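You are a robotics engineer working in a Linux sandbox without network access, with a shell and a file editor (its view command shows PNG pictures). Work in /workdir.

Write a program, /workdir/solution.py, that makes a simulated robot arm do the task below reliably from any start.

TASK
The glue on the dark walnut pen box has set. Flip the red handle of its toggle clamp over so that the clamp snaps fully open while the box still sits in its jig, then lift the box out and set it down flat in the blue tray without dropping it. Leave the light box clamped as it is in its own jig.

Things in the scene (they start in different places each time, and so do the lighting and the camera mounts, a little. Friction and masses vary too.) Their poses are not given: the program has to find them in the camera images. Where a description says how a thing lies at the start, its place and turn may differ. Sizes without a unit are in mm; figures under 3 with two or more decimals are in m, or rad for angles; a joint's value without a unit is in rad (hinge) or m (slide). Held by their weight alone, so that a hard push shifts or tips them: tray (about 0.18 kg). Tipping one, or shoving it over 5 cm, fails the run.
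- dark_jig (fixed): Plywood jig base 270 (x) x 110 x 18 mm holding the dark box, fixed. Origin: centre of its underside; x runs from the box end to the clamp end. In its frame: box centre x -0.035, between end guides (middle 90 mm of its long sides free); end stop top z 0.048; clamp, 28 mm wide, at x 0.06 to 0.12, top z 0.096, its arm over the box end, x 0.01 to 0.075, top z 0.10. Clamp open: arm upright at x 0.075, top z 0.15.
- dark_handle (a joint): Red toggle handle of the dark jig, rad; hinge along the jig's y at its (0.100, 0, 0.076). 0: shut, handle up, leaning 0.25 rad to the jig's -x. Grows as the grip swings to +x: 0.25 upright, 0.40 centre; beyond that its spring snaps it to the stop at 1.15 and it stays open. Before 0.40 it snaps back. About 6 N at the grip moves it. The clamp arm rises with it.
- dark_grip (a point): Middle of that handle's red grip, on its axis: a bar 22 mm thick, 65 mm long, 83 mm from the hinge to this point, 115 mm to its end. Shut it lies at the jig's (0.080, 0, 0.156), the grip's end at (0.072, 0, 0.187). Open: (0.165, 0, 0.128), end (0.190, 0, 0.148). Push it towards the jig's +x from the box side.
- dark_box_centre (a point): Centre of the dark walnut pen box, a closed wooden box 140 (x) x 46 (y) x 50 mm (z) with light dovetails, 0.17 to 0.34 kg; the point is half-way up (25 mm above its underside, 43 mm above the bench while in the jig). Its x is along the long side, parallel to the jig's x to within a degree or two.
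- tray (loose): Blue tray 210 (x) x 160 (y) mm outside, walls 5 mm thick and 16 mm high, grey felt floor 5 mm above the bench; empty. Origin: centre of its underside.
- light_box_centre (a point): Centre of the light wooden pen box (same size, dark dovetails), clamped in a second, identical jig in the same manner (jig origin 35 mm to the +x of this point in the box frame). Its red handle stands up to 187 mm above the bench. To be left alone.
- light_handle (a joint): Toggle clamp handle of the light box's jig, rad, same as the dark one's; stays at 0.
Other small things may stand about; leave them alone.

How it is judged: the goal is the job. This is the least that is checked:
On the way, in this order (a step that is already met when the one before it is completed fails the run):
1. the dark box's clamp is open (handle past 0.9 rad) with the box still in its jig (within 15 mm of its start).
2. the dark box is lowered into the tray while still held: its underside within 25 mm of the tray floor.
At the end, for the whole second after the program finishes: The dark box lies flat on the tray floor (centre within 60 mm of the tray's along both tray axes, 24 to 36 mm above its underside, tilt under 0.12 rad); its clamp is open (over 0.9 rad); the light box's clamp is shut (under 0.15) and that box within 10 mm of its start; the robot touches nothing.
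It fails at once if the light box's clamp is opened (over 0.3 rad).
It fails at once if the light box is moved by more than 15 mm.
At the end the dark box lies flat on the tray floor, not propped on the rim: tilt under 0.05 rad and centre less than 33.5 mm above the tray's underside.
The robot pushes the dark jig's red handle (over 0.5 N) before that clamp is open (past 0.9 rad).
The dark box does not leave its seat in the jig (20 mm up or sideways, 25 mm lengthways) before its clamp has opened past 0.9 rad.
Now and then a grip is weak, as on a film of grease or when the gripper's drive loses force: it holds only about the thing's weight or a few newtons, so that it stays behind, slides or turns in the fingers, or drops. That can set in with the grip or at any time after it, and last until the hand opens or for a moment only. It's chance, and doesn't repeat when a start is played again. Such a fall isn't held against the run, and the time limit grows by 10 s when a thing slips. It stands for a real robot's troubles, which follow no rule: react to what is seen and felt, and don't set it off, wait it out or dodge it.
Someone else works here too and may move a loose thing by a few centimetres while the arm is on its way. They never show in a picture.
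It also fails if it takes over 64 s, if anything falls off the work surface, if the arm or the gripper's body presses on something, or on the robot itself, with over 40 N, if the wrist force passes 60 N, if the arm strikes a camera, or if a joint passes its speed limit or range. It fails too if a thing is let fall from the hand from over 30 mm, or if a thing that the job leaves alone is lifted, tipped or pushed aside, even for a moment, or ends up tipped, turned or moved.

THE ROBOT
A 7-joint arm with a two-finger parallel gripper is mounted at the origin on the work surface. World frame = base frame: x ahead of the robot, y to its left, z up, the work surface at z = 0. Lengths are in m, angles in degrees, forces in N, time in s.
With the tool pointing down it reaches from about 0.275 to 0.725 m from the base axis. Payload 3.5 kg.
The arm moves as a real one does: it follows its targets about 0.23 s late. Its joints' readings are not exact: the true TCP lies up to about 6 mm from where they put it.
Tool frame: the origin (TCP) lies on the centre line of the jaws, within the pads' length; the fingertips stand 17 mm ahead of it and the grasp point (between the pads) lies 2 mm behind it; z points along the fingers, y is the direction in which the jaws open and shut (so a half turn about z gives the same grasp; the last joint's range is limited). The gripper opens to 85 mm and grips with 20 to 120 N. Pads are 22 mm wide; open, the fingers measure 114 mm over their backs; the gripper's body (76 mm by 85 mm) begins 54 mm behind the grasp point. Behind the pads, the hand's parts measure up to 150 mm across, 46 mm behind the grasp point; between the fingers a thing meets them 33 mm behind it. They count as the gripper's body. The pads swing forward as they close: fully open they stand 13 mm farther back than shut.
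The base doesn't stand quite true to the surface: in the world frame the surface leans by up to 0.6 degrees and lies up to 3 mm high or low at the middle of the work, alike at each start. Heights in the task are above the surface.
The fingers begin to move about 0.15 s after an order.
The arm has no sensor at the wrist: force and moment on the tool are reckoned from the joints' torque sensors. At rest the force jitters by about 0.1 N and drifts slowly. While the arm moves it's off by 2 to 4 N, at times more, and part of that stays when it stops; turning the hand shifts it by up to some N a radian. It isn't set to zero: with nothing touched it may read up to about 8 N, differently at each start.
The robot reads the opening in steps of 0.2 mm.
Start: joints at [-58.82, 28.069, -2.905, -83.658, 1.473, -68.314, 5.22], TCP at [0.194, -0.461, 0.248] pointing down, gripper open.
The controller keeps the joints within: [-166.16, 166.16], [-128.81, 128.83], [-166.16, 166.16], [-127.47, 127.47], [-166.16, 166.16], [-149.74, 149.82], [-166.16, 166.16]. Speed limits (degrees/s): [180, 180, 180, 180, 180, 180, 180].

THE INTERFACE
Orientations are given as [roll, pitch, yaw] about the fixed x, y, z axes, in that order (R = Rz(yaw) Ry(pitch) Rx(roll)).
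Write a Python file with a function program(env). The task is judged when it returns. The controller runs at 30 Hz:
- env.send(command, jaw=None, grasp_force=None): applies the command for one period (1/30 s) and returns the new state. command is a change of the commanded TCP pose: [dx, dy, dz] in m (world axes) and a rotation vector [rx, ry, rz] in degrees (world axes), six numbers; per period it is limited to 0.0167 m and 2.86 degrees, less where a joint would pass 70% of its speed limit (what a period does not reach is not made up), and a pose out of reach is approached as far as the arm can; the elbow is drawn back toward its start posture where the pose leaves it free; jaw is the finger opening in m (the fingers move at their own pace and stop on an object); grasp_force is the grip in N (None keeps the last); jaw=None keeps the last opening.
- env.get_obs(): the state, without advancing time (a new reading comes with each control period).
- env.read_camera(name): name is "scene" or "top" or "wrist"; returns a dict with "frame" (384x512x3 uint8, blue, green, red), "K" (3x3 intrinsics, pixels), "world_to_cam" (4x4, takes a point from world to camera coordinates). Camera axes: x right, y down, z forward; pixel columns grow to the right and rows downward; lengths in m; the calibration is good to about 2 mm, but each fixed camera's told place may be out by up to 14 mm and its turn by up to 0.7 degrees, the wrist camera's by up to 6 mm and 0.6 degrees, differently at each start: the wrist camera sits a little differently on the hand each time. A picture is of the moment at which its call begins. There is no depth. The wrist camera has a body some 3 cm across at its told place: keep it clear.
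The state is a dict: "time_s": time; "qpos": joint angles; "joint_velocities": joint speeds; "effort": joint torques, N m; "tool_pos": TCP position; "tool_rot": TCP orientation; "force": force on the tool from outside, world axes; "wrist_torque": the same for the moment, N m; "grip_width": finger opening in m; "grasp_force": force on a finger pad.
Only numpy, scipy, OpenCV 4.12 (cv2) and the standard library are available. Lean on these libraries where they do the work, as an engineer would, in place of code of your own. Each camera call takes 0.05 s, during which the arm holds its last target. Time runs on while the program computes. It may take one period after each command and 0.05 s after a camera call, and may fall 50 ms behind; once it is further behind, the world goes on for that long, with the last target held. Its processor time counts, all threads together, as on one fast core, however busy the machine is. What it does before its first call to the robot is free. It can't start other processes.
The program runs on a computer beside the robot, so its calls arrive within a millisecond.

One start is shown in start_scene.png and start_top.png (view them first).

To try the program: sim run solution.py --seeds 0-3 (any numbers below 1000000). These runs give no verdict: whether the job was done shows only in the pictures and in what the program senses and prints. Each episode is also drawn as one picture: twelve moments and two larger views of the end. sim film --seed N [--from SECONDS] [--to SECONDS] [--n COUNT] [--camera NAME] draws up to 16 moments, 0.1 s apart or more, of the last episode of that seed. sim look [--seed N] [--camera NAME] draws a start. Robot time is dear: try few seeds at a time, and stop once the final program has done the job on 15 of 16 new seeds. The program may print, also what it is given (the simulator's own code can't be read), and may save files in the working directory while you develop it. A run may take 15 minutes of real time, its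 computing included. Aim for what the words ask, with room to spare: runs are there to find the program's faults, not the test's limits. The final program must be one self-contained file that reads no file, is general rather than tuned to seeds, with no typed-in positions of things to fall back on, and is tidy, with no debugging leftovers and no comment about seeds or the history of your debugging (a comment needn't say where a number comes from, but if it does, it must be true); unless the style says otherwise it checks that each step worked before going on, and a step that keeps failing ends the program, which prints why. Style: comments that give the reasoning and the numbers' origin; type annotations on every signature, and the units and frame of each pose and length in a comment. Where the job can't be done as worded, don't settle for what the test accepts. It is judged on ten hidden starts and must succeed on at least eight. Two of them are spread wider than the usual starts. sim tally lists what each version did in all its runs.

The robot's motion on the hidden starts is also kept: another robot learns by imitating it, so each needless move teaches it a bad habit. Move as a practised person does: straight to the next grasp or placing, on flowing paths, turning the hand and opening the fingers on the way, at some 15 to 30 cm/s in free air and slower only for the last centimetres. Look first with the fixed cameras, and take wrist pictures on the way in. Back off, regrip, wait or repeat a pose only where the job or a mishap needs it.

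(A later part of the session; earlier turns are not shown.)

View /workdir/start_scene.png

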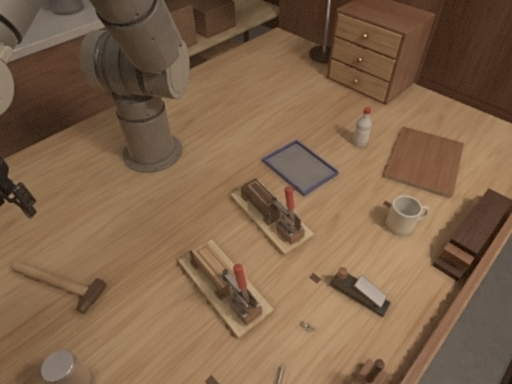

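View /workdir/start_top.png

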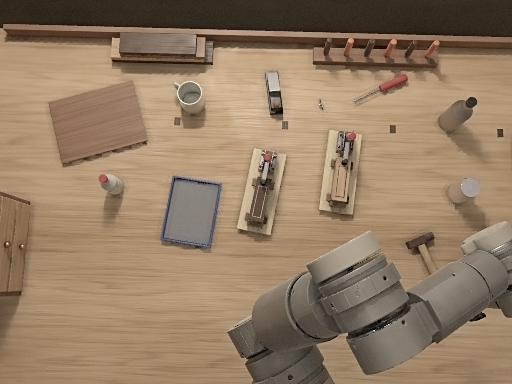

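```bash
cd /workdir && cp solution.py bak2.py && sed -n 1,480p solution.py
```

```bash
cd /workdir && sed -n 481,860p solution.py
```

```bash
cd /workdir && sed -n '861,$p' solution.py; cat t17.py
```

```text
"""Open the dark pen box's toggle clamp, lift the box out and lay it in the blue tray.

Conventions: lengths in m, angles in rad, forces in N, times in s. A Pose is a 4x4 matrix that
takes points from a thing's own frame to the world (base) frame, unless its comment names
another. The jig, box, tray and tool frames are those of the task description.

Plan: the fixed cameras find both jigs and the tray to 2 or 3 cm. On the way in, the wrist camera
fixes the dark box to a millimetre or two by the light inlay in its lid, and with it the jig. The
nearly shut fingers push the handle over centre, open on the way back and take the box. The carry
watches the box in the hand and the tray, and the box is landed by feel.
"""
from __future__ import annotations

from collections import deque
from collections.abc import Callable, Iterator, Sequence
from dataclasses import dataclass
from functools import cached_property
from itertools import product
from typing import Any

import cv2
import numpy as np
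from scipy.ndimage import gaussian_filter1d
from scipy.optimize import least_squares
from scipy.spatial.transform import Rotation

Array = np.ndarray
Pose = np.ndarray
Vector = Sequence[float] | np.ndarray

cv2.setNumThreads(1)  # all threads are charged as one, so more of them only add overhead


class Failure(Exception):
    """A step did not work and cannot be mended; the text says why."""


# ---------------------------------------------------------------------------------- geometry

def pose(position: Vector = (0, 0, 0), yaw: float = 0.0, pitch: float = 0.0,
         roll: float = 0.0) -> Pose:
    """Pose from a position (m) and fixed-axis angles (rad), both in the parent frame."""
    result = np.eye(4)
    result[:3, :3] = Rotation.from_euler("xyz", [roll, pitch, yaw]).as_matrix()
    result[:3, 3] = position
    return result


def apply(frame: Pose, points: Vector) -> Array:
    """Points (..., 3; m) given in `frame`, expressed in its parent frame."""
    return np.asarray(points) @ frame[:3, :3].T + frame[:3, 3]


def heading(frame: Pose) -> float:
    """Direction (rad) of the frame's x axis about the parent's z."""
    return float(np.arctan2(frame[1, 0], frame[0, 0]))


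def tilt(frame: Pose) -> float:
    """Angle (rad) between the frame's z axis and the parent's."""
    return float(np.arccos(np.clip(frame[2, 2], -1, 1)))


def distance(a: Pose, b: Pose) -> float:
    """Distance (m) between two frames' origins, seen from above."""
    return float(np.linalg.norm(a[:2, 3] - b[:2, 3]))


def nudges(steps: Array) -> Array:
    """Poses (n, 4, 4) from rows of shift (m) and rotation vector (rad)."""
    result = np.tile(np.eye(4), (len(steps), 1, 1))
    result[:, :3, :3] = Rotation.from_rotvec(steps[:, 3:]).as_matrix()
    result[:, :3, 3] = steps[:, :3]
    return result


def grid(**axes: tuple[float, float]) -> Array:
    """Poses (n, 4, 4) about the identity: (reach, step) for x, y, z (m), rx, ry, rz (rad)."""
    ticks = []
    for name in ("x", "y", "z", "rx", "ry", "rz"):
        reach, step = axes.get(name, (0.0, 1.0))
        ticks.append(step * np.arange(-round(reach / step), round(reach / step) + 1))
    return nudges(np.stack(np.meshgrid(*ticks), -1).reshape(-1, 6))


# ---------------------------------------------------------------------------------- pictures

LOG_LEVELS = np.log(np.arange(256, dtype=np.float32) + 4)  # the 4 tames the noise near black


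class View:
    """One picture with its camera.

    The channels are logarithms taken relative to the bench's colour, so that they hardly depend
    on the lighting.
    """

    def __init__(self, shot: dict[str, Any], correction: Pose, bench: Array | None) -> None:
        """`correction` takes a true world point to where the told calibration puts it.

        `bench` is the bench's log colour; None takes this picture's median for it.
        """
        self.world_to_cam = np.asarray(shot["world_to_cam"]) @ correction
        self.projection = np.asarray(shot["K"]) @ self.world_to_cam[:3]
        self.log = cv2.LUT(shot["frame"], LOG_LEVELS)
        self.bench = np.median(self.log[::8, ::8], axis=(0, 1)) if bench is None else bench

    def mix(self, blue: float, green: float, red: float) -> Array:
        weights = np.float32([blue, green, red])
        return cv2.transform(self.log, weights[None]) - weights @ self.bench

    @cached_property
    def light(self) -> Array:
        return self.mix(0.2, 0.5, 0.3)

    @cached_property
    def purple(self) -> Array:
        """Near 0 for wood and greys, high for both the red grips and the blue rim."""
        return self.mix(1, -2, 1)

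    @cached_property
    def blue(self) -> Array:
        return self.mix(1, -0.5, -0.5)

    @cached_property
    def warm(self) -> Array:
        return -self.blue

    @cached_property
    def grip(self) -> Array:
        """1 on red plastic, else 0."""
        return np.float32((self.purple > 0.15) & (self.mix(0, -1, 1) > 0.2))

    @cached_property
    def rim(self) -> Array:
        """High on the tray's blue rim, low on its felt, 0 on wood, red plastic and black."""
        return np.clip(self.purple, 0, 0.4) * ((self.blue > 0.2) & (self.log[..., 0] > np.log(40)))

    @cached_property
    def bare(self) -> Array:
        """0 on walnut, 1 elsewhere, blurred.

        In wrist pictures walnut's purple was over 0.08 and its blue under 0.2; the bench's purple
        is 0 and the felt's blue over 0.28.
        """
        walnut = ((self.purple > 0.05) & (self.purple < 0.3) & (self.blue < 0.24)
                  & (self.log[..., 2] > np.log(45)))
        return cv2.GaussianBlur(np.float32(~walnut), (0, 0), 5)

    def pixels(self, frames: Array, points: Array) -> tuple[Array, Array]:
        """Columns and rows (n, k) of k points (m) given in each of n poses."""
        matrices = np.float32(self.projection @ frames.reshape(-1, 4, 4)).transpose(1, 0, 2)
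        points = np.float32(np.c_[points, np.ones(len(points))])
        u, v, depth = (matrices.reshape(-1, 4) @ points.T).reshape(3, -1, len(points))
        depth = np.maximum(depth, 1e-3)
        return u / depth, v / depth

    def probe(self, channel: str, frames: Array, points: Array) -> Array:
        """The channel's values (n, k) at those points; NaN outside the picture."""
        return cv2.remap(getattr(self, channel), *self.pixels(frames, points), cv2.INTER_LINEAR,
                         borderMode=cv2.BORDER_CONSTANT, borderValue=np.nan)

    def on_level(self, pixels: Array, height: float) -> Array:
        """World points (n, 3; m) at which the rays through pixels (n, 2) reach z = height."""
        to_plane = np.linalg.inv(np.c_[self.projection[:, :2],
                                       self.projection[:, 2:] @ [height, 1]])
        flat = cv2.perspectiveTransform(np.float64(pixels)[None], to_plane)[0]
        return np.c_[flat, np.full(len(flat), height)]


@dataclass(frozen=True)
class Outline:
    """Straight lines or edges of a thing, sampled in its own frame (m)."""

    points: Array
    along: Array      # unit tangents
    across: Array     # unit vectors that point off the feature, outwards
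    channel: str
    kind: str         # "light line", "dark line", "dark inside", or "edge" of either sign
    gap: float        # m from the feature to where its surroundings are sampled
    contrast: float   # step in the channel that earns a point its full score

    def score(self, view: View, frames: Array) -> Array:
        """Share (0 to 1) of the outline that the picture bears out, for each pose."""
        side = self.gap * self.across
        inner, on, outer = np.split(view.probe(self.channel, frames, np.vstack(
            [self.points - side, self.points, self.points + side])), 3, axis=1)
        if self.kind == "light line":
            step = on - np.fmax(inner, outer)  # fmax: one side may lie outside the picture
        elif self.kind == "dark line":
            step = np.minimum(inner, outer) - on
        else:
            step = outer - inner if self.kind == "dark inside" else np.abs(outer - inner)
        return np.minimum(np.fmax(step / self.contrast, 0), 1).mean(axis=1)

    def fit(self, view: View, start: Pose, spread: Vector) -> tuple[Pose, float]:
        """Sub-pixel pose near `start`, and the share of the points that agree with it.

        For light lines and dark insides. `spread` is the doubt about `start` along (m) and about
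        (rad) its own axes; it settles whatever the picture leaves open.
        """
        ticks = 12  # samples a gap
        offsets = np.arange(-2 * ticks, 2 * ticks + 1) * self.gap / ticks
        spread = np.asarray(spread)
        step = np.zeros(6)
        for _ in range(2):
            frame = start @ nudges(step[None] * spread)[0]
            rungs = self.points[:, None] + offsets[:, None] * self.across[:, None]
            profiles = view.probe(self.channel, frame, rungs.reshape(-1, 3)).reshape(len(rungs), -1)
            sigma = 0.4 * ticks
            if self.kind == "light line":
                strength = -gaussian_filter1d(profiles, sigma, order=2, mode="nearest") * sigma**2
            else:
                strength = gaussian_filter1d(profiles, sigma, order=1, mode="nearest") * sigma
            strength = np.nan_to_num(strength)
            seen = strength.max(axis=1) > 0.3 * self.contrast
            if seen.sum() < 8:
                return start, 0.0
            points = self.points[seen]
            found = np.vstack(view.pixels(frame, rungs[seen, strength[seen].argmax(axis=1)]))
            du, dv = (np.vstack(view.pixels(frame, points + 0.005 * self.along[seen]))
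                      - np.vstack(view.pixels(frame, points)))
            normal = np.array([-dv, du]) / np.hypot(du, dv)
            to_pixels = view.projection @ start

            def misfit(trial: Array) -> Array:
                shift, turn = np.split(trial * spread, 2)
                u, v, depth = apply(to_pixels, points @ cv2.Rodrigues(turn)[0].T + shift).T
                errors = ((np.array([u, v]) / depth - found) * normal).sum(axis=0)  # pixels
                # Saturating the errors keeps grain and hidden stretches from pulling the fit.
                return np.r_[2 * errors / (1 + errors**2) ** 0.35, trial]

            solution = least_squares(misfit, step, method="lm", xtol=1e-3, ftol=1e-3)
            step = solution.x
        agreeing = np.abs(solution.fun[:-6]) < 1.6  # about a pixel
        return start @ nudges(step[None] * spread)[0], agreeing.sum() / len(self.points)


def strokes(segments: Sequence[tuple[Vector, Vector, Vector, int]]) -> tuple[Array, Array, Array]:
    """Points, tangents and normals along segments of (start, end, outward, number of points)."""
    rows = []
    for start, end, outward, count in segments:
        way = np.subtract(end, start)
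        rows += [(start + way * (i + 0.5) / count, way / np.linalg.norm(way), outward)
                 for i in range(count)]
    points, along, across = np.array(rows).transpose(1, 0, 2)
    return points, along, across


def rectangle(back: float, front: float, half_width: float, z: float, on_side: int,
              on_end: int) -> tuple[Array, Array, Array]:
    """Strokes round a level rectangle (m, the thing's frame), so many points a side and an end."""
    sides = [((back, s * half_width, z), (front, s * half_width, z), (0, s, 0), on_side)
             for s in (-1, 1)]
    ends = [((x, -half_width, z), (x, half_width, z), (s, 0, 0), on_end)
            for x, s in ((back, -1), (front, 1))]
    return strokes(sides + ends)


def climb(score: Callable[[Array], Array], starts: Array, steps: Sequence[Array],
          tries: int = 1) -> tuple[Pose, float]:
    """Best pose and its score: the best few `starts`, each improved over ever finer grids."""
    results = []
    scores = score(starts)
    for index in np.argsort(-scores)[:tries]:
        best, value = starts[index], scores[index]
        for step in steps:
            trials = best @ step
            values = score(trials)
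            if values.max() > value:
                best, value = trials[values.argmax()], values.max()
        results.append((best, float(value)))
    return max(results, key=lambda result: result[1])


# ---------------------------------------------------------------------------------- the things

BOX_HALF = np.array([0.070, 0.023, 0.025])   # m, box frame
BOX_CORNERS = BOX_HALF * np.array(list(product((-1, 1), repeat=3)))
BOX_IN_JIG = pose((-0.035, 0, 0.043))        # box frame to jig frame
JIG_IN_BOX = np.linalg.inv(BOX_IN_JIG)
TRAY_FLOOR = 0.005                           # m above the tray's underside

# The lid's inlay is a line 2.4 mm wide. Its middle, as measured in wrist pictures, runs from
# x = -58 to 40 mm and along y = +-13 mm (box frame). From the fixed cameras it is under a pixel
# wide and smeared, hence their wider gap.
INLAY_PLACE = (-0.058, 0.040, 0.013, BOX_HALF[2])
INLAY_CENTRE = pose((-0.009, 0, BOX_HALF[2]))  # box frame
FAR_INLAY = Outline(*rectangle(*INLAY_PLACE, 12, 4), "light", "light line", 0.005, 0.1)
LIGHT_BOX_INLAY = Outline(*rectangle(*INLAY_PLACE, 12, 4), "light", "dark line", 0.005, 0.1)
# Only the short ends fix the box lengthways, so they get more than their share of the points.
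INLAY = Outline(*rectangle(*INLAY_PLACE, 18, 10), "light", "light line", 0.003, 0.25)
# Passing over it at speed, the wrist camera smears the line to some 7 mm in dim light.
SMEARED_INLAY = Outline(*rectangle(*INLAY_PLACE, 18, 10), "light", "light line", 0.005, 0.15)
INLAY_ENDS = Outline(*rectangle(*INLAY_PLACE, 0, 10), "light", "light line", 0.005, 0.15)
ANY_FACE = Outline(*rectangle(-0.07, 0.07, 0.024, 0.024, 12, 4), "bare", "dark inside", 0.012, 1.0)
JIG_BASE = Outline(*rectangle(-0.135, 0.135, 0.055, 0.018, 14, 6), "light", "edge", 0.003, 0.15)
TRAY_RIM = Outline(*rectangle(-0.1025, 0.1025, 0.0775, 0.014, 14, 10),
                   "rim", "light line", 0.014, 0.15)
TRAY_EDGE = Outline(*rectangle(-0.105, 0.105, 0.08, 0.016, 14, 10),
                    "warm", "dark inside", 0.004, 0.4)


def planar_steps(*sizes: float) -> list[Array]:
    """3x3x3 grids in x, y and yaw; each size is the shift (m) of the ends of a 0.25 m thing."""
    return [grid(x=(s, s), y=(s, s), rz=(8 * s, 8 * s)) for s in sizes]


FINE_STEPS = planar_steps(0.003, 0.003, 0.0015, 0.0015, 0.0008)
TRAY_STEPS = planar_steps(0.006, 0.006, 0.003, 0.003, 0.0015)
TRAY_SHIFTS = grid(x=(0.06, 0.006), y=(0.06, 0.006))
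TRAY_MOVES = grid(x=(0.063, 0.007), y=(0.063, 0.007), rz=(0.2, 0.1))
ANYWHERE_NEAR = grid(x=(0.135, 0.009), y=(0.135, 0.009), rz=(np.pi / 2, 0.13))
# A jig about its grip: every heading, and 6 mm of doubt about the grip's place.
ABOUT_GRIP = grid(x=(0.006, 0.006), y=(0.006, 0.006), rz=(np.pi, 0.035)) @ pose((-0.078, 0, 0))


def jig_candidates(view: View) -> Iterator[tuple[Pose, float, float]]:
    """For each red spot in reach: the best jig pose under it, with its dark and light scores."""
    def scores(jigs: Array) -> Array:
        boxes = jigs @ BOX_IN_JIG
        return JIG_BASE.score(view, jigs) * np.array(
            [FAR_INLAY.score(view, boxes), LIGHT_BOX_INLAY.score(view, boxes)])

    _, _, stats, centres = cv2.connectedComponentsWithStats(np.uint8(view.grip))
    # What is seen of a grip has its middle about 0.165 m up.
    for area, (x, y, _) in zip(stats[1:, cv2.CC_STAT_AREA], view.on_level(centres, 0.165)[1:]):
        if 15 < area < 900 and 0.3 < np.hypot(x, y) < 0.9:
            jig, _ = climb(lambda jigs: scores(jigs).max(axis=0), pose((x, y, 0)) @ ABOUT_GRIP,
                           FINE_STEPS, tries=3)
            yield jig, *scores(jig[None])[:, 0]


def find_tray(view: View) -> tuple[Pose, float]:
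    """The tray anywhere in the picture, with its score, from the bluest connected patch."""
    _, labels = cv2.connectedComponents(np.uint8(view.rim > 0.12))
    weights = np.bincount(labels.ravel(), np.maximum(view.rim.ravel() - 0.12, 0))
    rows, columns = np.nonzero(labels == weights.argmax())
    points = view.on_level(np.c_[columns, rows], 0.014)
    (x, y), _, degrees = cv2.minAreaRect(np.float32(points[:, :2]))
    # Either side may be the long one, and a partly hidden rim has its middle elsewhere.
    starts = np.vstack([pose((x, y, 0), np.radians(degrees + turn)) @ TRAY_SHIFTS
                        for turn in (0, 90)])
    return climb(lambda trays: TRAY_RIM.score(view, trays), starts, TRAY_STEPS, tries=3)


def fit_lid(view: View, starts: Array, spread: Vector, inlay: Outline = INLAY) -> Pose | None:
    """The dark box's pose from its inlay, searched from `starts`; None if it is not there."""
    rough, _ = climb(lambda boxes: inlay.score(view, boxes), starts, FINE_STEPS[2:])
    box, share = inlay.fit(view, rough, spread)
    # In the hand only the front half of the inlay is in view, with one of its two ends.
    return box if share > 0.4 and INLAY_ENDS.score(view, box)[0] > 0.3 else None


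def find_walnut(view: View, starts: Array) -> Pose | None:
    """The best of `starts` (level poses) for a box-shaped patch of walnut, if there is one."""
    box, score = climb(lambda boxes: ANY_FACE.score(view, boxes), starts, FINE_STEPS, tries=3)
    return box if score > 0.5 else None


def find_lid(view: View, patch: Pose) -> Pose | None:
    """The box, lid up but perhaps propped, at a patch of walnut; None if no inlay shows."""
    eye = np.linalg.inv(view.world_to_cam)[:3, 3]
    wobble = grid(x=(0.024, 0.003), y=(0.014, 0.002), rz=(0.12, 0.03))
    roughs = []
    # It may lie higher up along the same ray, on a rim or a jig, and slope either way.
    for share, pitch in product((0.0, 0.1, 0.2), (0.0, -0.3, 0.3)):
        lid = pose(share * (eye - patch[:3, 3])) @ patch @ pose((0, 0, BOX_HALF[2]), pitch=pitch)
        rough, score = climb(lambda boxes: INLAY.score(view, boxes),
                             lid @ wobble @ np.linalg.inv(INLAY_CENTRE), [])
        roughs.append((score - 0.3 * abs(pitch), rough))
    fits = [INLAY.fit(view, rough, (0.02, 0.02, 0.03, 0.05, 0.2, 0.1))
            for _, rough in sorted(roughs, key=lambda rough: -rough[0])[:5]]
    # Slopes that mirror each other about the line of sight look much alike: take the lesser.
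    box, share = max(fits, key=lambda fit: fit[1] - 0.4 * tilt(fit[0]))
    if share < 0.55 or INLAY_ENDS.score(view, box)[0] < 0.4 or box[2, 3] < patch[2, 3] - 0.015:
        # Glare on the grain makes long light lines too, but no cross lines at the right depth.
        return None

    # The inlay looks the same both ways round, but the lid reaches 30 mm beyond its front end
    # and only 12 mm beyond the other: the right way round is the one that fits the walnut.
    both = np.array([box, box @ INLAY_CENTRE @ pose(yaw=np.pi) @ np.linalg.inv(INLAY_CENTRE)])
    front = np.array(list(product((0.060, 0.064), (-0.012, 0, 0.012), [BOX_HALF[2]])))
    return both[np.nan_to_num(view.probe("bare", both, front), nan=0.5).mean(axis=1).argmin()]


def wrist_mount_error(view: View, tool: Pose, opening: float) -> Pose | None:
    """Where the open fingers seem to be, in the told tool frame; None if they are not made out.

    The told mount may be 6 mm out, but a box between guides has to be taken dead centre. The
    dark pads' inner edges lie at known places in the tool frame, so their shift in the picture is
    the mount's error. Open, the tips stand 17 - 13 = 4 mm ahead of the TCP.
    """
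    tip, half = 0.004, 0.011
    segments = []
    for side in (-1, 1):
        y, inwards = side * opening / 2, (0, -side, 0)
        segments += [((-0.007, y, tip), (0.007, y, tip), inwards, 9),
                     ((-half, y, tip - 0.004), (-half, y, tip - 0.020), inwards, 11)]
    pads = Outline(*strokes(segments), "light", "dark inside", 0.001, 0.4)
    starts = tool @ grid(x=(0.007, 0.0014), y=(0.008, 0.001), z=(0.007, 0.0014))
    rough, _ = climb(lambda tools: pads.score(view, tools), starts, [])
    seen, share = pads.fit(view, rough, (0.004, 0.004, 0.004, 0.002, 0.002, 0.002))
    return np.linalg.inv(tool) @ seen if share > 0.7 else None


# ---------------------------------------------------------------------------------- the arm

PERIOD = 1 / 30
FREE_SPEED = 0.27        # m/s
NEAR_SPEED = 0.12        # m/s for the last centimetres to a thing
FEEL_SPEED = 0.01        # m/s; a touch is as stiff as 25 N/mm, and the arm stops 0.1 s late
ACCELERATION = 1.0       # m/s^2
TURN_RATE = 1.2          # rad/s; the controller allows 1.5
MAX_STEP = 0.016         # m a period; the controller allows 0.0167
MAX_TURN = 0.048         # rad a period; the controller allows 0.0499
GRIP_FORCE = 40.0        # N, 12 times the heaviest box's weight


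def overreach(tools: Array) -> float:
    """How far (m) the worst of these tool poses lies outside the arm's easy reach.

    Fitting the links to the robot's joint and tool readings puts the shoulder 0.345 m up and the
    wrist 0.344 m behind the TCP. They are 0.344 m apart at the elbow's limit and 0.75 m with the
    arm straight; the bounds used here leave a margin.
    """
    wrists = tools[..., :3, 3] - 0.344 * tools[..., :3, 2]
    spans = np.linalg.norm(wrists - (0, 0, 0.345), axis=-1)
    return float(np.max(np.maximum(0.355 - spans, spans - 0.72), initial=0.0))


@dataclass(frozen=True)
class Leg:
    """A straight stretch of a path."""

    tool: Pose            # the tool's pose at its end
    speed: float          # m/s
    blend: float = 0.03   # m before its end at which the turn into the next leg begins


class Arm:
    """Flowing moves of the tool, and the robot's readings."""

    def __init__(self, env: Any) -> None:
        self.env = env
        self.state = env.get_obs()
        self.target = self.tool          # the commanded pose, tallied from the commands sent
        self.velocity = np.zeros(3)      # of the target, m/s, world axes
        self.jaw: float | None = None    # m, sent with every command
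        self.forces = deque([self.state["force"]], maxlen=21)  # the last 0.7 s

    @property
    def tool(self) -> Pose:
        roll, pitch, yaw = np.radians(self.state["tool_rot"])
        return pose(self.state["tool_pos"], yaw, pitch, roll)

    @property
    def time(self) -> float:
        return float(self.state["time_s"])

    @property
    def opening(self) -> float:
        """m between the pads."""
        return float(self.state["grip_width"])

    @property
    def firm(self) -> bool:
        """Whether the pads press with at least half the force that was ordered."""
        return bool(self.state["grasp_force"] > GRIP_FORCE / 2)

    @property
    def felt(self) -> Array:
        """Force (N, world axes) that has just come on; the reading's slow drift cancels."""
        return self.forces[-1] - np.median(self.forces, axis=0)

    def step(self, shift: Vector = (0, 0, 0), turn: Vector = (0, 0, 0)) -> None:
        """One period: move the target by `shift` (m) and `turn` (rad), both in world axes."""
        self.state = self.env.send([*shift, *np.degrees(turn)], jaw=self.jaw,
                                   grasp_force=GRIP_FORCE)
        self.forces.append(self.state["force"])
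```

```text
        self.target = self.target.copy()
        self.target[:3, :3] = Rotation.from_rotvec(turn).as_matrix() @ self.target[:3, :3]
        self.target[:3, 3] += shift

    def hold(self, seconds: float) -> Iterator[None]:
        """Keep the target for up to `seconds`, yielding after each period."""
        self.velocity = np.zeros(3)
        end = self.time + seconds
        while self.time < end:
            self.step()
            yield

    def halt(self, keep: Vector | float = -1 / 3) -> None:
        """Stop, leaving the target the share `keep` of its lead on the tool (by world axis).

        The default draws it back a little behind the tool, which eases a touch.
        """
        self.velocity = np.zeros(3)
        back = (self.target[:3, 3] - self.tool[:3, 3]) * (np.asarray(keep) - 1)
        periods = int(np.linalg.norm(back) / MAX_STEP) + 1
        for _ in range(periods):
            self.step(back / periods)

    def travel(self, route: Callable[[], list[Leg]], within: float = 0.003) -> Iterator[int]:
        """Follow the legs, yielding after each period how many are left after the current one.

        `route` is asked anew every period, so that a better estimate bends the path without a
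        stop. Ends once the tool, which lags its target, is `within` m of the end.
        """
        index, arrived, stalled, clock = 0, None, False, self.time - PERIOD
        while True:
            legs = route()
            here = self.target[:3, 3]
            while (index < len(legs) - 1
                   and np.linalg.norm(legs[index].tool[:3, 3] - here) < legs[index].blend):
                index += 1
            ahead = legs[index:]
            way = ahead[0].tool[:3, 3] - here
            gap = max(float(np.linalg.norm(way)), 1e-9)
            turn = Rotation.from_matrix(ahead[0].tool[:3, :3] @ self.target[:3, :3].T).as_rotvec()
            angle = max(float(np.linalg.norm(turn)), 1e-9)

            # As fast as the leg allows, while the turn keeps up and every slower leg and the end
            # can still be braked for.
            ends = np.cumsum(np.linalg.norm(np.diff(
                [here] + [leg.tool[:3, 3] for leg in ahead], axis=0), axis=1))
            next_speeds = np.array([leg.speed for leg in ahead[1:]] + [0.0])
            speed = min(ahead[0].speed, TURN_RATE * gap / angle,
                        np.sqrt(next_speeds**2 + ACCELERATION * ends).min())

            # Time spent on a picture is made up over the next periods, to keep the pace even.
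            clock = max(clock, self.time - 0.15)
            span = float(np.clip(self.time - clock, PERIOD, 1.4 * PERIOD))
            clock += span
            change = way / gap * speed - self.velocity
            self.velocity = self.velocity + change * min(
                1.0, ACCELERATION * span / max(np.linalg.norm(change), 1e-9))
            shift = self.velocity * span
            if len(ahead) == 1 and gap < max(np.linalg.norm(shift), 0.001) and angle < MAX_TURN:
                shift, self.velocity = way, np.zeros(3)
                arrived = self.time if arrived is None else arrived
            elif gap < 0.001:
                turn = turn * min(1.0, TURN_RATE * PERIOD / angle)
            else:
                turn = turn * min(1.0, np.linalg.norm(shift) / gap, MAX_TURN / angle)
            self.step(shift, turn)
            yield len(ahead) - 1

            if arrived is not None:
                miss = np.linalg.norm(self.tool[:3, 3] - self.target[:3, 3])
                if miss < within:
                    return
                if self.time > arrived + 0.6:
                    if miss < 0.008:  # the joints' friction can hold it off by a few millimetres
                        return
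                    # What the controller could not follow is lost to it; start again from here.
                    if stalled:
                        raise Failure("the arm cannot get to where it has to be")
                    self.target, arrived, stalled = self.tool, None, True

    def go(self, *legs: Leg, within: float = 0.003) -> None:
        """Follow fixed legs with nothing to watch on the way."""
        for _ in self.travel(lambda: list(legs), within):
            pass


def curve(start: Pose, pull: Vector, end: Pose, shares: Array) -> Array:
    """Poses (n, 4, 4) at `shares` of the way along a parabola drawn towards `pull` (m, world)."""
    s = shares[:, None]
    turn = Rotation.from_matrix(end[:3, :3] @ start[:3, :3].T).as_rotvec()
    result = np.tile(np.eye(4), (len(shares), 1, 1))
    result[:, :3, :3] = Rotation.from_rotvec(s * turn).as_matrix() @ start[:3, :3]
    result[:, :3, 3] = (1 - s) ** 2 * start[:3, 3] + 2 * s * (1 - s) * pull + s**2 * end[:3, 3]
    return result


def at_height(frame: Pose, height: float) -> Pose:
    """The same pose with its origin at z = height (m, world)."""
    return pose((0, 0, height - frame[2, 3])) @ frame


def round_base(start: Pose, end: Pose) -> list[Leg]:
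    """Legs towards `end`, bowed outwards just enough to stay within reach."""
    middle = (start[:3, 3] + end[:3, 3]) / 2
    outwards = middle * (1, 1, 0) / np.linalg.norm(middle[:2])
    shares = np.linspace(0, 1, 2 + int(distance(start, end) / 0.05))[1:-1]
    for bow in np.arange(0, 0.4, 0.02):
        way = curve(start, middle + bow * outwards, end, shares)
        if overreach(way) <= overreach(end):
            break
    return [Leg(tool, FREE_SPEED, 0.06) for tool in way]


# ---------------------------------------------------------------------------------- the job

OPEN_JAW = 0.085     # m
PUSH_JAW = 0.008     # m; the gap widens the pushing face to 23 mm and centres the round grip
RELEASE_JAW = 0.070  # m; clear of the box with the fingers' backs well inside the tray
JAM_FORCE = 25.0     # N; the handle needs 6, and 40 fails the run
KNOCK_FORCE = 10.0   # N; the reading is off by 2 to 4 N in motion, at times more
TOUCH_FORCE = 4.0    # N; creeping, the reading is steady to within 1 N

LEAST_FACING = -0.6  # the last joint turns the camera up to about 130 degrees from outwards

LAID_IN_TRAY = pose((0, 0, TRAY_FLOOR + BOX_HALF[2]))  # the box's centre, tray frame
# One end comes down 3.5 mm before the other: the box gives way between the pads, for a soft touch.
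END_FIRST = pose(pitch=0.025)
GRASP_POINT = pose((0, 0, 0.004))  # box frame; at the centre of mass, so that nothing twists

# Where to search for the lid (box frame), and how far a fit may stray (m and rad).
NO_DOUBT = grid()
SMALL_DOUBT = grid(x=(0.02, 0.002), y=(0.008, 0.002), rz=(0.035, 0.035))
LARGE_DOUBT = grid(x=(0.036, 0.002), y=(0.036, 0.002), rz=(0.035, 0.035))
SLID_IN_HAND = grid(x=(0.021, 0.003), z=(0.018, 0.003), ry=(0.48, 0.08)) @ pose((0, 0, -0.014))
LEVEL_SPREAD = (0.01, 0.01, 0.008, 0.005, 0.005, 0.05)
HELD_SPREAD = (0.01, 0.002, 0.01, 0.005, 0.1, 0.02)  # the pads leave it x, z and pitch
FREE_SPREAD = (0.01, 0.01, 0.01, 0.05, 0.1, 0.05)

# TCP positions in the jig frame (m). Pushing, the fingertips pass at z = 0.165: midway between
# the rising clamp arm (0.15) and the grip's end (0.187). They meet the grip at x = 0.05 and
# leave it at about 0.6 rad, well past the centre at 0.40.
OVER_BOX = pose((-0.045, 0, 0.235))
BEFORE_GRIP = pose((0.025, 0, 0.183))
PAST_CENTRE = pose((0.110, 0, 0.183))
CLEAR_OF_CLAMP = pose((-0.025, 0, 0.178))
# Points 98 and 106 mm up the grip's axis with the handle at its stop (0.9 rad past upright).
# Seen from above they are only covered in red from about 0.95 rad on.
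OPEN_GRIP = np.array([(0.100 + r * np.sin(0.9), y, 0.076 + r * np.cos(0.9))
                      for r in (0.098, 0.106) for y in (-0.004, 0, 0.004)])


def hand(lean: float) -> Pose:
    """The tool's turn in the frame of a jig or box: pointing down, jaws across it, camera on its
    +x side, and the fingers leaning `lean` rad that way."""
    return pose(pitch=-lean, roll=np.pi)


def easy_hand(places: Sequence[Pose], liked: float) -> Pose:
    """The `hand` with the lean (rad) nearest to `liked` that has all these places in reach."""
    return hand(min(np.arange(-0.06, 0.35, 0.02), key=lambda lean: (
        overreach(np.array(places) @ hand(lean)) + 0.01 * abs(lean - liked))))


def columns(*blocks: tuple[float, float, float, float]) -> Array:
    """Points (x, y, top z; m, jig frame) covering blocks of (x from, x to, half width, top z)."""
    return np.array([(x, y, top) for back, front, half_width, top in blocks
                     for x in np.linspace(back, front, round((front - back) / 0.025) + 2)
                     for y in (-half_width, half_width)])


SHUT_JIG = columns((-0.135, 0.135, 0.055, 0.018), (-0.115, 0.035, 0.025, 0.068),
                   (0.01, 0.12, 0.016, 0.10), (0.06, 0.095, 0.011, 0.19))
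OPEN_JIG = columns((-0.135, 0.135, 0.055, 0.018), (-0.115, -0.105, 0.02, 0.048),
                   (0.06, 0.12, 0.016, 0.10), (0.06, 0.085, 0.008, 0.15), (0.13, 0.2, 0.011, 0.16))


# The hand as balls (x, y, z, radius; m, tool frame): open fingers, knuckles, body, camera, wrist.
HAND_BALLS = np.array([(0, 0.047, 0, 0.012), (0, -0.047, 0, 0.012), (0, 0.052, -0.055, 0.023),
                       (0, -0.052, -0.055, 0.023), (0, 0, -0.095, 0.05),
                       (0.08, -0.022, -0.125, 0.025), (0, 0, -0.2, 0.06)])


def facing(tool: Pose) -> float:
    """Cosine of the angle between the tool's camera side and the way out from the base."""
    return float(np.cos(heading(tool) - np.arctan2(tool[1, 3], tool[0, 3])))


def lay_in_tray(box: Pose, tray: Pose, hold: Pose) -> Pose:
    """The box's turn in the tray: along it, by the lesser turn that the last joint allows."""
    lay = pose(yaw=0.0 if box[:2, 0] @ tray[:2, 0] > 0 else np.pi)
    return lay if facing(tray @ lay @ hold) > LEAST_FACING else lay @ pose(yaw=np.pi)


def carry_plan(start: Pose, end: Pose, hold: Pose, obstacles: Array) -> Array:
    """Box poses (n, 4, 4) that lead from above `start` to above `end`, round or over the jigs.

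    `hold` is the tool's pose in the box frame and `obstacles` are world points (x, y, top z).
    """
    a, b = start[:3, 3], end[:3, 3]
    sideways = np.cross((0, 0, 1), b - a) / max(distance(start, end), 1e-9)
    shares = np.linspace(0, 1, 3 + int(distance(start, end) / 0.02))
    tops = obstacles[:, 2]
    half_widths = np.where(tops > 0.11, 0.075, BOX_HALF[1])  # the hand's, for what reaches it
    plans = []
    for part, bow in product((0.5, 0.15, 0.85), np.arange(-7, 8) * 0.05):
        boxes = curve(start, a + part * (b - a) + bow * sideways, end, shares)
        places = boxes[:, :2, 3]
        # Each obstacle's gap to the outline of box and hand, all along the way.
        local = np.abs((obstacles[:, :2] - places[:, None]) @ boxes[:, :2, :2])
        gaps = np.hypot(np.maximum(local[..., 0] - BOX_HALF[0], 0),
                        np.maximum(local[..., 1] - half_widths, 0))
        # Keep 35 mm from what is not flown over, or as far as at the ends, where the box has
        # to be anyway. Fly 42 mm above the rest and the tray's rim: the fingers reach 36 mm down
        # the box, and must not be caught by it if it falls. What it starts between is left by 25.
        over = gaps < np.minimum(0.035, np.minimum(gaps[0], gaps[-1]) - 0.003)
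        beside = (gaps[0] < 0.035) & (tops < a[2] + BOX_HALF[2])
        needed = np.maximum((tops * (over & ~beside)).max(axis=1), b[2] + 0.016) + 0.042
        needed[0] = max(needed[0], tops[beside].max(initial=a[2] - BOX_HALF[2]) + 0.025)
        # One arch, the hull of what is needed, whose flanks are no steeper than 45 degrees.
        run = np.r_[0, np.cumsum(np.linalg.norm(np.diff(places, axis=0), axis=1))]
        ramps = (needed - np.abs(run - run[:, None])).max(axis=1)
        outline = np.float32(np.c_[np.r_[run, run[-1], 0], np.r_[ramps, 0, 0]])
        corners = np.unique(cv2.convexHull(outline, returnPoints=False))[:-2]
        heights = np.interp(run, run[corners], ramps[corners])
        boxes[:, 2, 3] = heights + BOX_HALF[2]

        # Short and low is best. Beyond 0.68 m from the base stand the tools of the bench.
        length = heights[0] + np.hypot(np.diff(run), np.diff(heights)).sum() + heights[-1]
        strays = overreach(boxes @ hold) + max(np.hypot(*places[1:-1].T).max() - 0.68, 0.0)
        plans.append((length + heights.max() + 30 * strays + 0.01 * abs(part - 0.5), boxes))
    return min(plans, key=lambda plan: plan[0])[1]


def choose_hold(box: Pose, tray: Pose, obstacles: Array) -> Pose:
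    """The tool's pose (box frame) for taking a fallen box: in reach and clear of the jigs."""
    holds = []
    for yaw, shift, lean in product((0.0, np.pi), (0.0, -0.025, 0.025), np.arange(-3, 4) * 0.11):
        # 12 mm above the centre keeps the fingertips above a rim or a jig's base.
        hold = pose((shift, 0, 0.012), yaw) @ hand(lean)
        tool = box @ hold
        if facing(tool) < LEAST_FACING:
            continue
        away = apply(tool, HAND_BALLS[:, :3])[:, None] - obstacles
        away[..., 2] = np.maximum(away[..., 2], 0)
        room = (np.linalg.norm(away, axis=2) - HAND_BALLS[:, 3:]).min()
        laid = tray @ LAID_IN_TRAY @ lay_in_tray(box, tray, hold) @ hold
        merit = (min(room, 0.012) - overreach(np.array([tool, laid])) + 0.002 * facing(tool)
                 - 0.15 * abs(shift) - 0.01 * abs(lean))
        holds.append((merit, room, hold))
    _, room, hold = max(holds, key=lambda entry: entry[0])
    if room < -0.005:
        raise Failure("the box has fallen where the hand cannot get at it")
    return hold


class Slip(Exception):
    """The box is not, or no longer, held as it should be; the text says how."""


class Knock(Exception):
    """The carried box or the hand has met something."""


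class Job:
    """The steps of the task and what is known of the scene."""

    def __init__(self, env: Any) -> None:
        self.env = env
        self.arm = Arm(env)
        self.benches: dict[str, Array] = {}
        self.tool_to_cam: Pose | None = None                      # the wrist camera's told mount
        self.pictured = self.arm.tool                             # tool at the last wrist picture
        self.mount_error = np.eye(4)                              # tool frame
        self.offsets = {"top": np.eye(4), "scene": np.eye(4)}     # the fixed cameras' errors
        self.jig_seen: dict[str, Pose] = {}                       # dark jig, by fixed camera
        self.jig = self.light_jig = self.tray = self.box = np.eye(4)
        self.in_hand = np.eye(4)                                  # box frame to tool frame
        self.lid_up = True                                        # False if a fall rolls the box

    def look(self, camera: str) -> View:
        """A picture, with what is known of that camera's error taken out."""
        shot = self.env.read_camera(camera)
        if camera == "wrist":
            # The first picture is taken at rest. Later ones are newer than the arm's last state,
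            # so the tool's pose is taken from the picture's own calibration.
            if self.tool_to_cam is None:
                self.tool_to_cam = shot["world_to_cam"] @ self.arm.tool
            self.pictured = np.linalg.inv(shot["world_to_cam"]) @ self.tool_to_cam
            correction = self.pictured @ self.mount_error @ np.linalg.inv(self.pictured)
        else:
            correction = self.offsets[camera]
        view = View(shot, correction, self.benches.get(camera))
        self.benches[camera] = view.bench
        return view

    def survey(self) -> None:
        """Find both jigs and the tray with the fixed cameras, and the wrist camera's error."""
        views = {camera: self.look(camera) for camera in self.offsets}
        found = [(camera, *candidate) for camera, view in views.items()
                 for candidate in jig_candidates(view)]
        trays = {camera: find_tray(view) for camera, view in views.items()}

        def best_jig(kind: int, taken: Sequence[Pose]) -> dict[str, Pose]:
            """Each camera's pose of the jig whose dark (0) or light (1) score is highest."""
            best, best_total = {}, 0.3  # no clutter has scored over 0.2 in a camera
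            for _, jig, _, _ in found:
                same = [(camera, other, scores[kind]) for camera, other, *scores in found
                        if distance(jig, other) < 0.07 and jig[:2, 0] @ other[:2, 0] > 0.98
                        and scores[kind] > scores[1 - kind]]
                total = sum(score for _, _, score in same)
                if total > best_total and all(distance(jig, other) > 0.09 for other in taken):
                    best, best_total = {camera: other for camera, other, _ in same}, total
            if not best:
                raise Failure(f"the {('dark', 'light')[kind]} box's jig was not found")
            return best

        self.jig_seen = best_jig(0, [])
        light_seen = best_jig(1, list(self.jig_seen.values()))
        # The two cameras' errors are independent, so their mean is the better guess. From here
        # on each is shifted to agree with the current estimate of the dark jig.
        first = next(iter(self.jig_seen.values()))
        self.jig = pose(np.mean([jig[:3, 3] for jig in self.jig_seen.values()], axis=0),
                        heading(first))
        self.box = self.jig @ BOX_IN_JIG
        self.align_cameras()
        camera, light_jig = next(iter(light_seen.items()))
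        self.light_jig = np.linalg.inv(self.offsets[camera]) @ light_jig
        camera = max(trays, key=lambda name: trays[name][1])
        if trays[camera][1] < 0.45:
            raise Failure("the tray was not found")
        self.tray = np.linalg.inv(self.offsets[camera]) @ trays[camera][0]

    def align_cameras(self) -> None:
        for camera, jig in self.jig_seen.items():
            self.offsets[camera] = pose(jig[:3, 3] - self.jig[:3, 3])

    def calibrate_wrist(self) -> bool:
        """Measure the wrist camera's error on the open fingers; False if they are not made out."""
        error = wrist_mount_error(self.look("wrist"), self.arm.tool, self.arm.opening)
        if error is not None:
            self.mount_error = error
        return error is not None

    def fix_box(self) -> bool:
        """Correct the resting box's pose with a wrist picture from close by."""
        view = self.look("wrist")
        if self.lid_up:
            spread = LEVEL_SPREAD if tilt(self.box) < 0.01 else FREE_SPREAD
            box = fit_lid(view, self.box @ SMALL_DOUBT, spread)
        else:
            box = find_walnut(view, self.box @ SMALL_DOUBT)
        if box is not None:
            self.box = box
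        return box is not None

    def fix_jig(self, starts: Array) -> bool:
        """Place the dark jig by the box in it, searched from `starts` (box frame), in passing."""
        box = fit_lid(self.look("wrist"), self.box @ starts, LEVEL_SPREAD, SMEARED_INLAY)
        if box is not None:
            self.box = pose(box[:3, 3], heading(box))
            self.jig = self.box @ JIG_IN_BOX
        return box is not None

    def locate_box(self, view: View, starts: Array) -> bool:
        """Find the box however it lies; `starts` are level poses about the bench's height."""
        patch = find_walnut(view, starts)
        if patch is not None:
            box = find_lid(view, patch)
            self.lid_up = box is not None
            self.box = box if self.lid_up else patch
        return patch is not None

    def track_tray(self, view: View, least: float) -> None:
        """Follow the tray, which someone may have moved, if `least` of its rim is in view."""
        def score(trays: Array) -> Array:
            # The slight pull to the old place holds it where the visible rim says nothing.
            moved = np.abs((trays[:, :2, 3] - self.tray[:2, 3]) @ self.tray[:2, :2]).sum(axis=1)
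            return TRAY_RIM.score(view, trays) - 2 * moved

        tray, _ = climb(score, self.tray @ TRAY_MOVES, TRAY_STEPS, tries=3)
```

```text
        if TRAY_RIM.score(view, tray)[0] > least:
            self.tray = tray

    def gauge_floor(self, view: View, corners: Array) -> bool:
        """Set the tray's height against the held box's `corners` (m, tool frame) in this view.

        The bench's lean leaves the floor's height 10 mm in doubt; the rim's size in the picture
        brings that down to about 3 mm. False if too little of the rim is made out.
        """
        tray, share = TRAY_EDGE.fit(view, self.tray, (0.005, 0.005, 0.008, 0.003, 0.003, 0.03))
        bias = self.pictured[2, :3] @ (corners.mean(axis=0) - self.in_hand[:3, 3])
        sure = self.lid_up and share > 0.25 and abs(tray[2, 3] - self.tray[2, 3]) < 0.012
        if sure:
            self.tray = at_height(self.tray, tray[2, 3] - bias)
        return sure

    def guard(self) -> None:
        """Stop for good if the empty hand runs into something."""
        if np.linalg.norm(self.arm.felt) > JAM_FORCE:
            self.arm.halt()
            raise Failure("the hand ran into something hard")

    def open_clamp(self) -> None:
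        """Go to the dark jig, fixing it on the way in, and push its handle over in one sweep."""
        arm = self.arm
        calibrated = self.calibrate_wrist()
        rough_jig = self.jig
        # A lean of 10 degrees lets the wrist camera see ahead.
        turn = easy_hand([self.jig @ OVER_BOX, self.jig @ PAST_CENTRE], 0.18)
        bow = round_base(arm.target, self.jig @ OVER_BOX @ turn)
        fixes, further, next_look = 0, 0.0, 0.0

        def route() -> list[Leg]:
            legs = bow + [Leg(self.jig @ OVER_BOX @ turn, FREE_SPEED, 0.045)]
            return legs + push() if fixes else legs

        def push() -> list[Leg]:
            return [Leg(self.jig @ BEFORE_GRIP @ turn, 0.2, 0.015),
                    Leg(self.jig @ pose((further, 0, 0)) @ PAST_CENTRE @ turn, NEAR_SPEED)]

        for _ in arm.travel(route, within=0.005):
            self.guard()
            if arm.time < next_look or fixes == 2 or arm.opening < 0.05:  # fingers hide the lid
                continue
            if distance(arm.tool, self.box) < 0.11:  # the whole lid is in view from here on
                fixes += self.fix_jig(SMALL_DOUBT if fixes else LARGE_DOUBT)
                arm.jaw = PUSH_JAW if fixes else None
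                next_look = arm.time + (0.35 if fixes else 0.15)
            elif not calibrated:
                calibrated = self.calibrate_wrist()
                next_look = arm.time + 0.4
        if not fixes:
            raise Failure("the wrist camera does not find the dark box where it should be")
        if not calibrated:
            print("the wrist camera could not be checked on the fingers; using its told mount")

        # What was found relative to the jig moves with its better estimate.
        shift = pose(self.jig[:3, 3] - rough_jig[:3, 3])
        self.light_jig, self.tray = shift @ self.light_jig, shift @ self.tray
        self.align_cameras()

        for _ in range(3):
            for _ in arm.hold(0.4):  # ends at once unless the spring is slow
                if np.nanmean(self.look("wrist").probe("grip", self.jig, OPEN_GRIP)) > 0.6:
                    return
            print("the clamp did not snap open; pushing again")
            further += 0.008
            for _ in arm.travel(lambda: push()[:1]):
                self.guard()
            for _ in arm.travel(push, within=0.005):
                self.guard()
        raise Failure("the clamp does not stay open")

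    def obstacles(self) -> Array:
        """Both jigs as world points (x, y, top z; m)."""
        return np.vstack([apply(self.jig, OPEN_JIG), apply(self.light_jig, SHUT_JIG)])

    def grasp(self, hold: Pose, lead_in: list[Leg]) -> None:
        """Come down on the box, checking its pose on the way, and close the fingers on it.

        `hold` is the tool's pose in the box frame. With no `lead_in` the fingers are round the
        box already.
        """
        arm = self.arm
        looked = not lead_in
        if lead_in:
            arm.jaw = OPEN_JAW

        def route() -> list[Leg]:
            above = [Leg(self.box @ pose((0, 0, 0.04)) @ hold, 0.2, 0.02)] if lead_in else []
            return lead_in + above + [Leg(self.box @ hold, NEAR_SPEED)]

        # The fingers need 0.4 s to reach the box, time enough for the last millimetres.
        for left in arm.travel(route, within=0.008):
            if np.linalg.norm(arm.felt) > KNOCK_FORCE:
                arm.halt()
                raise Slip("the fingers met something beside the box")
            if not looked and left < 2 and arm.tool[2, 3] < self.box[2, 3] + 0.10:
                self.fix_box()
                looked = True

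        arm.jaw = 0.0
        arm.step()
        self.track_tray(self.look("scene"), 0.4)  # the fingers are on their way meanwhile
        before = np.inf
        for _ in arm.hold(0.9):
            if arm.opening < 0.052 and before - arm.opening < 0.001 and arm.firm:
                break
            before = arm.opening
        if not 0.043 < arm.opening < 0.053:  # the box is 46 wide, or 50 if it lies on its side
            raise Slip(f"the fingers closed to {arm.opening * 1000:.0f} mm, not on the box")
        if not arm.firm:
            raise Slip("the grip is weak")
        self.in_hand = np.linalg.inv(arm.tool) @ self.box

    def check_hold(self) -> tuple[View, Array]:
        """Picture the box in the hand; the picture, and the box's corners (m, tool frame).

        The pose in the hand is revised only for more than the 5 mm that a fit may be off by.
        """
        view = self.look("wrist")
        expected = self.pictured @ self.in_hand
        starts = NO_DOUBT if INLAY.score(view, expected)[0] > 0.4 else SLID_IN_HAND
        box = fit_lid(view, expected @ starts, HELD_SPREAD) if self.lid_up else None
        seen = self.in_hand if box is None else np.linalg.inv(self.pictured) @ box
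        corners = apply(seen, BOX_CORNERS)
        if np.abs(corners - apply(self.in_hand, BOX_CORNERS)).max() > 0.005:
            self.in_hand = seen
        return view, corners

    def carry(self, resting: bool) -> None:
        """Lift the box, take it over to the tray and lower it until it touches the floor.

        `resting` says that it starts on a support, on which it can be put back.
        """
        arm = self.arm
        _, corners = self.check_hold()
        grasped, rest = arm.tool, arm.tool @ self.in_hand
        hold = np.linalg.inv(self.in_hand)
        lay = lay_in_tray(rest, self.tray, hold)
        way = carry_plan(pose(rest[:3, 3], heading(rest)), self.tray @ lay, hold, self.obstacles())
        planned_tray = self.tray
        creep = 0.012  # m above the floor at which the feeling begins

        def route() -> list[Leg]:
            # Everything after the lift is a path for the box, however it sits in the hand.
            to_tool = np.linalg.inv(self.in_hand)
            laid = self.tray @ LAID_IN_TRAY @ lay @ END_FIRST @ to_tool
            # If the tray is moved, the path bends ever more towards its new place.
            boxes = way.copy()
            boxes[:, :3, 3] += np.outer(np.linspace(0, 1, len(way)) ** 4,
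                                        self.tray[:3, 3] - planned_tray[:3, 3])
            return [Leg(pose((0, 0, 0.02)) @ grasped, NEAR_SPEED, 0.008),
                    Leg(pose((0, 0, way[0, 2, 3] - rest[2, 3])) @ grasped, 0.18, 0.016),
                    *(Leg(tool, FREE_SPEED, 0.05) for tool in boxes[1:-1] @ to_tool),
                    Leg(boxes[-1] @ to_tool, FREE_SPEED, 0.03),
                    Leg(pose((0, 0, creep)) @ laid, 0.14, 0.001),
                    Leg(pose((0, 0, -0.010)) @ laid, FEEL_SPEED)]

        # One picture as the box leaves its seat, while it can still be put back; then three on
        # the way in to the tray, and one more whenever the grip is felt to falter.
        lifted, faltered, moments = not resting, False, deque(["nearing", "over", "low"])
        for left in arm.travel(route):
            self.box = arm.tool @ self.in_hand
            if arm.opening < 2 * BOX_HALF[1] - 0.003:
                arm.jaw = OPEN_JAW
                if arm.velocity[2] < 0:  # or the hand would come down on the fallen box
                    arm.halt(keep=(1, 1, -1 / 3))
                raise Slip("the box has left the fingers")
            if not lifted:
                lifted = arm.tool[2, 3] > grasped[2, 3] + 0.012
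                if lifted and (np.abs(self.check_hold()[1] - corners).max() > 0.006
                               or not arm.firm):
                    self.put_back(rest)
                    raise Slip("the box slides in the fingers")
                continue
            gap = self.box[2, 3] - (self.tray @ LAID_IN_TRAY)[2, 3]
            if left < 2 and arm.felt[2] > (TOUCH_FORCE if gap < creep + 0.003 else KNOCK_FORCE):
                arm.halt()
                return
            if np.linalg.norm(arm.felt) > KNOCK_FORCE:
                arm.halt()
                raise Knock("the carry met something")
            to_go = distance(self.box, self.tray)
            due = {"nearing": to_go < 0.17, "over": to_go < 0.08, "low": left < 2 and gap < 0.05}
            if moments and due[moments[0]]:
                moment = moments.popleft()
                if moment == "nearing":
                    self.track_tray(self.look("scene"), 0.4)
                    continue
                view, corners = self.check_hold()
                self.track_tray(view, 0.25)
                if moment == "low" and self.gauge_floor(view, corners):
                    creep = 0.005
            elif faltered and arm.firm:
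                self.check_hold()
            faltered = not arm.firm
        print("no touch was felt at the tray's floor")

    def put_back(self, rest: Pose) -> None:
        """Break off the lift, and lower the box to 3 mm above where it rested."""
        arm = self.arm

        def held() -> bool:
            return arm.opening > 2 * BOX_HALF[1] - 0.003

        # No turning back yet: the fingers may be off the box by the time the arm stands.
        arm.halt(keep=0.5)
        for _ in arm.hold(0.2):
            pass
        self.check_hold()
        risen = (self.pictured @ self.in_hand)[2, 3] - rest[2, 3]
        if held() and risen > 0.006 and self.in_hand[2, 3] < 0.032:  # not by the very fingertips
            down = [Leg(pose((0, 0, 0.003 - risen)) @ arm.tool, NEAR_SPEED / 2)]
            for _ in arm.travel(lambda: down):
                if arm.felt[2] > KNOCK_FORCE or not held():
                    arm.halt()
                    break
        self.box = rest

    def let_go(self) -> None:
        """Open the fingers until they are clear of the box."""
        self.arm.jaw = RELEASE_JAW
        for _ in self.arm.hold(1.0):
            if self.arm.opening > RELEASE_JAW - 0.012:
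                return
        raise Failure("the fingers do not open")

    def leave(self) -> None:
        """Let go, rise clear of the box and check that it lies flat inside the tray."""
        self.let_go()
        self.arm.go(Leg(pose((0, 0, 0.10)) @ self.arm.target, 0.2), within=0.01)
        view = self.look("wrist")
        box = fit_lid(view, self.box @ SMALL_DOUBT, FREE_SPREAD)
        if box is not None and INLAY.score(view, box)[0] > 0.7:
            self.box, self.lid_up = box, True
        elif not self.locate_box(view, self.tray @ LAID_IN_TRAY @ ANYWHERE_NEAR):
            raise Slip("the box is not seen where it was set down")
        self.track_tray(view, 0.2)
        # Inside the walls, 100 and 75 mm from the middle, nothing can prop it.
        corners = apply(np.linalg.inv(self.tray) @ self.box, BOX_CORNERS)
        if np.any(np.abs(corners[:, :2]) > (0.100, 0.075)) or tilt(self.box) > 0.1:
            raise Slip("the box does not lie flat inside the tray")

    def recover(self, hold: Pose) -> tuple[Pose, list[Leg]]:
        """After a mishap: find the box again and say how to take it (as for `grasp`)."""
        arm = self.arm
        if arm.jaw == 0.0:  # the trouble came with the grip, and the box should still be there
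            self.let_go()
            if self.fix_box() and distance(self.box @ hold, arm.tool) < 0.015:
                return hold, []
        arm.jaw = OPEN_JAW

        # Look from above the handles. The picture's clear part is centred 4 cm ahead of the TCP.
        spot, yaw = self.box[:3, 3], heading(arm.target)
        for ahead, aside in ((0, 0), (-0.12, 0), (0.05, 0.15), (0.05, -0.15)):
            near = pose((spot[0], spot[1], self.jig[2, 3]), yaw) @ pose((ahead, aside, 0))
            lookout = near @ OVER_BOX @ easy_hand([near @ OVER_BOX], 0.1)
            arm.go(Leg(at_height(arm.target, lookout[2, 3]), FREE_SPEED, 0.04),
                   Leg(lookout, FREE_SPEED), within=0.01)
            view = self.look("wrist")
            if self.locate_box(view, near @ LAID_IN_TRAY @ ANYWHERE_NEAR):
                break
        else:
            raise Failure("the box is not to be found where it fell")
        self.track_tray(view, 0.3)
        hold = choose_hold(self.box, self.tray, self.obstacles())
        return hold, [Leg(at_height(self.box @ hold, lookout[2, 3] - 0.015), FREE_SPEED, 0.025)]

    def run(self) -> None:
        self.survey()
        self.open_clamp()
        # A lean of 6 degrees keeps the wrist camera 2 cm from the raised clamp arm.
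        laid = self.tray @ LAID_IN_TRAY @ lay_in_tray(self.box, self.tray, hand(0.0))
        turn = easy_hand([self.box @ GRASP_POINT, laid @ GRASP_POINT], 0.1)
        hold = GRASP_POINT @ turn
        lead_in = [Leg(self.jig @ CLEAR_OF_CLAMP @ turn, FREE_SPEED, 0.035)]
        in_fingers = False
        for _ in range(5):
            try:
                if not in_fingers:
                    self.grasp(hold, lead_in)
                self.carry(resting=not in_fingers)
                self.leave()
                if not self.lid_up:
                    raise Failure("the box lies flat in the tray, but its fall has rolled it over")
                return
            except Knock as knock:
                print(f"{knock}; going on from higher up")
                in_fingers = True
            except Slip as slip:
                print(f"{slip}; taking it again")
                in_fingers = False
                hold, lead_in = self.recover(hold)
        raise Failure("five tries have not brought the box into the tray")


def program(env: Any) -> None:
    try:
        Job(env).run()
        print("done: the clamp is open and the dark box lies in the tray")
    except Failure as failure:
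        print(f"stopped: {failure}")
from solution import *
import pickle
np.set_printoptions(precision=2,suppress=True)
d=pickle.load(open('data/start_3.pkl','rb')); ims=[]
for s in range(100,160):
    out=[]
    for c in('top','scene'):
        f=cv2.imread(f'looks/{c}_{s}.png'); v=View(dict(d[c],frame=f),np.eye(4),None); J=list(jig_candidates(v)); T,sc=find_tray(v)
        D=sorted([j[1] for j in J]+[0,0])[::-1]; L=sorted([j[2] for j in J]+[0,0])[::-1]
        out.append('D %.2f/%.2f L %.2f/%.2f T %.2f n%d'%(D[0],D[1],L[0],L[1],sc,len(J)))
        if c=='top':
            ims.append(cv2.resize(f[90:300,80:480],None,fx=.8,fy=.8,interpolation=cv2.INTER_AREA)); j=max(J,key=lambda j:j[1])[0]; out.append('r%.2f y%4.0f'%(np.hypot(*j[:2,3]),np.degrees(heading(j))))
    print(s,*out,sep=' | ')
cv2.imwrite('z.png',np.vstack([np.hstack(ims[i:i+6]) for i in range(0,60,6)]))
```

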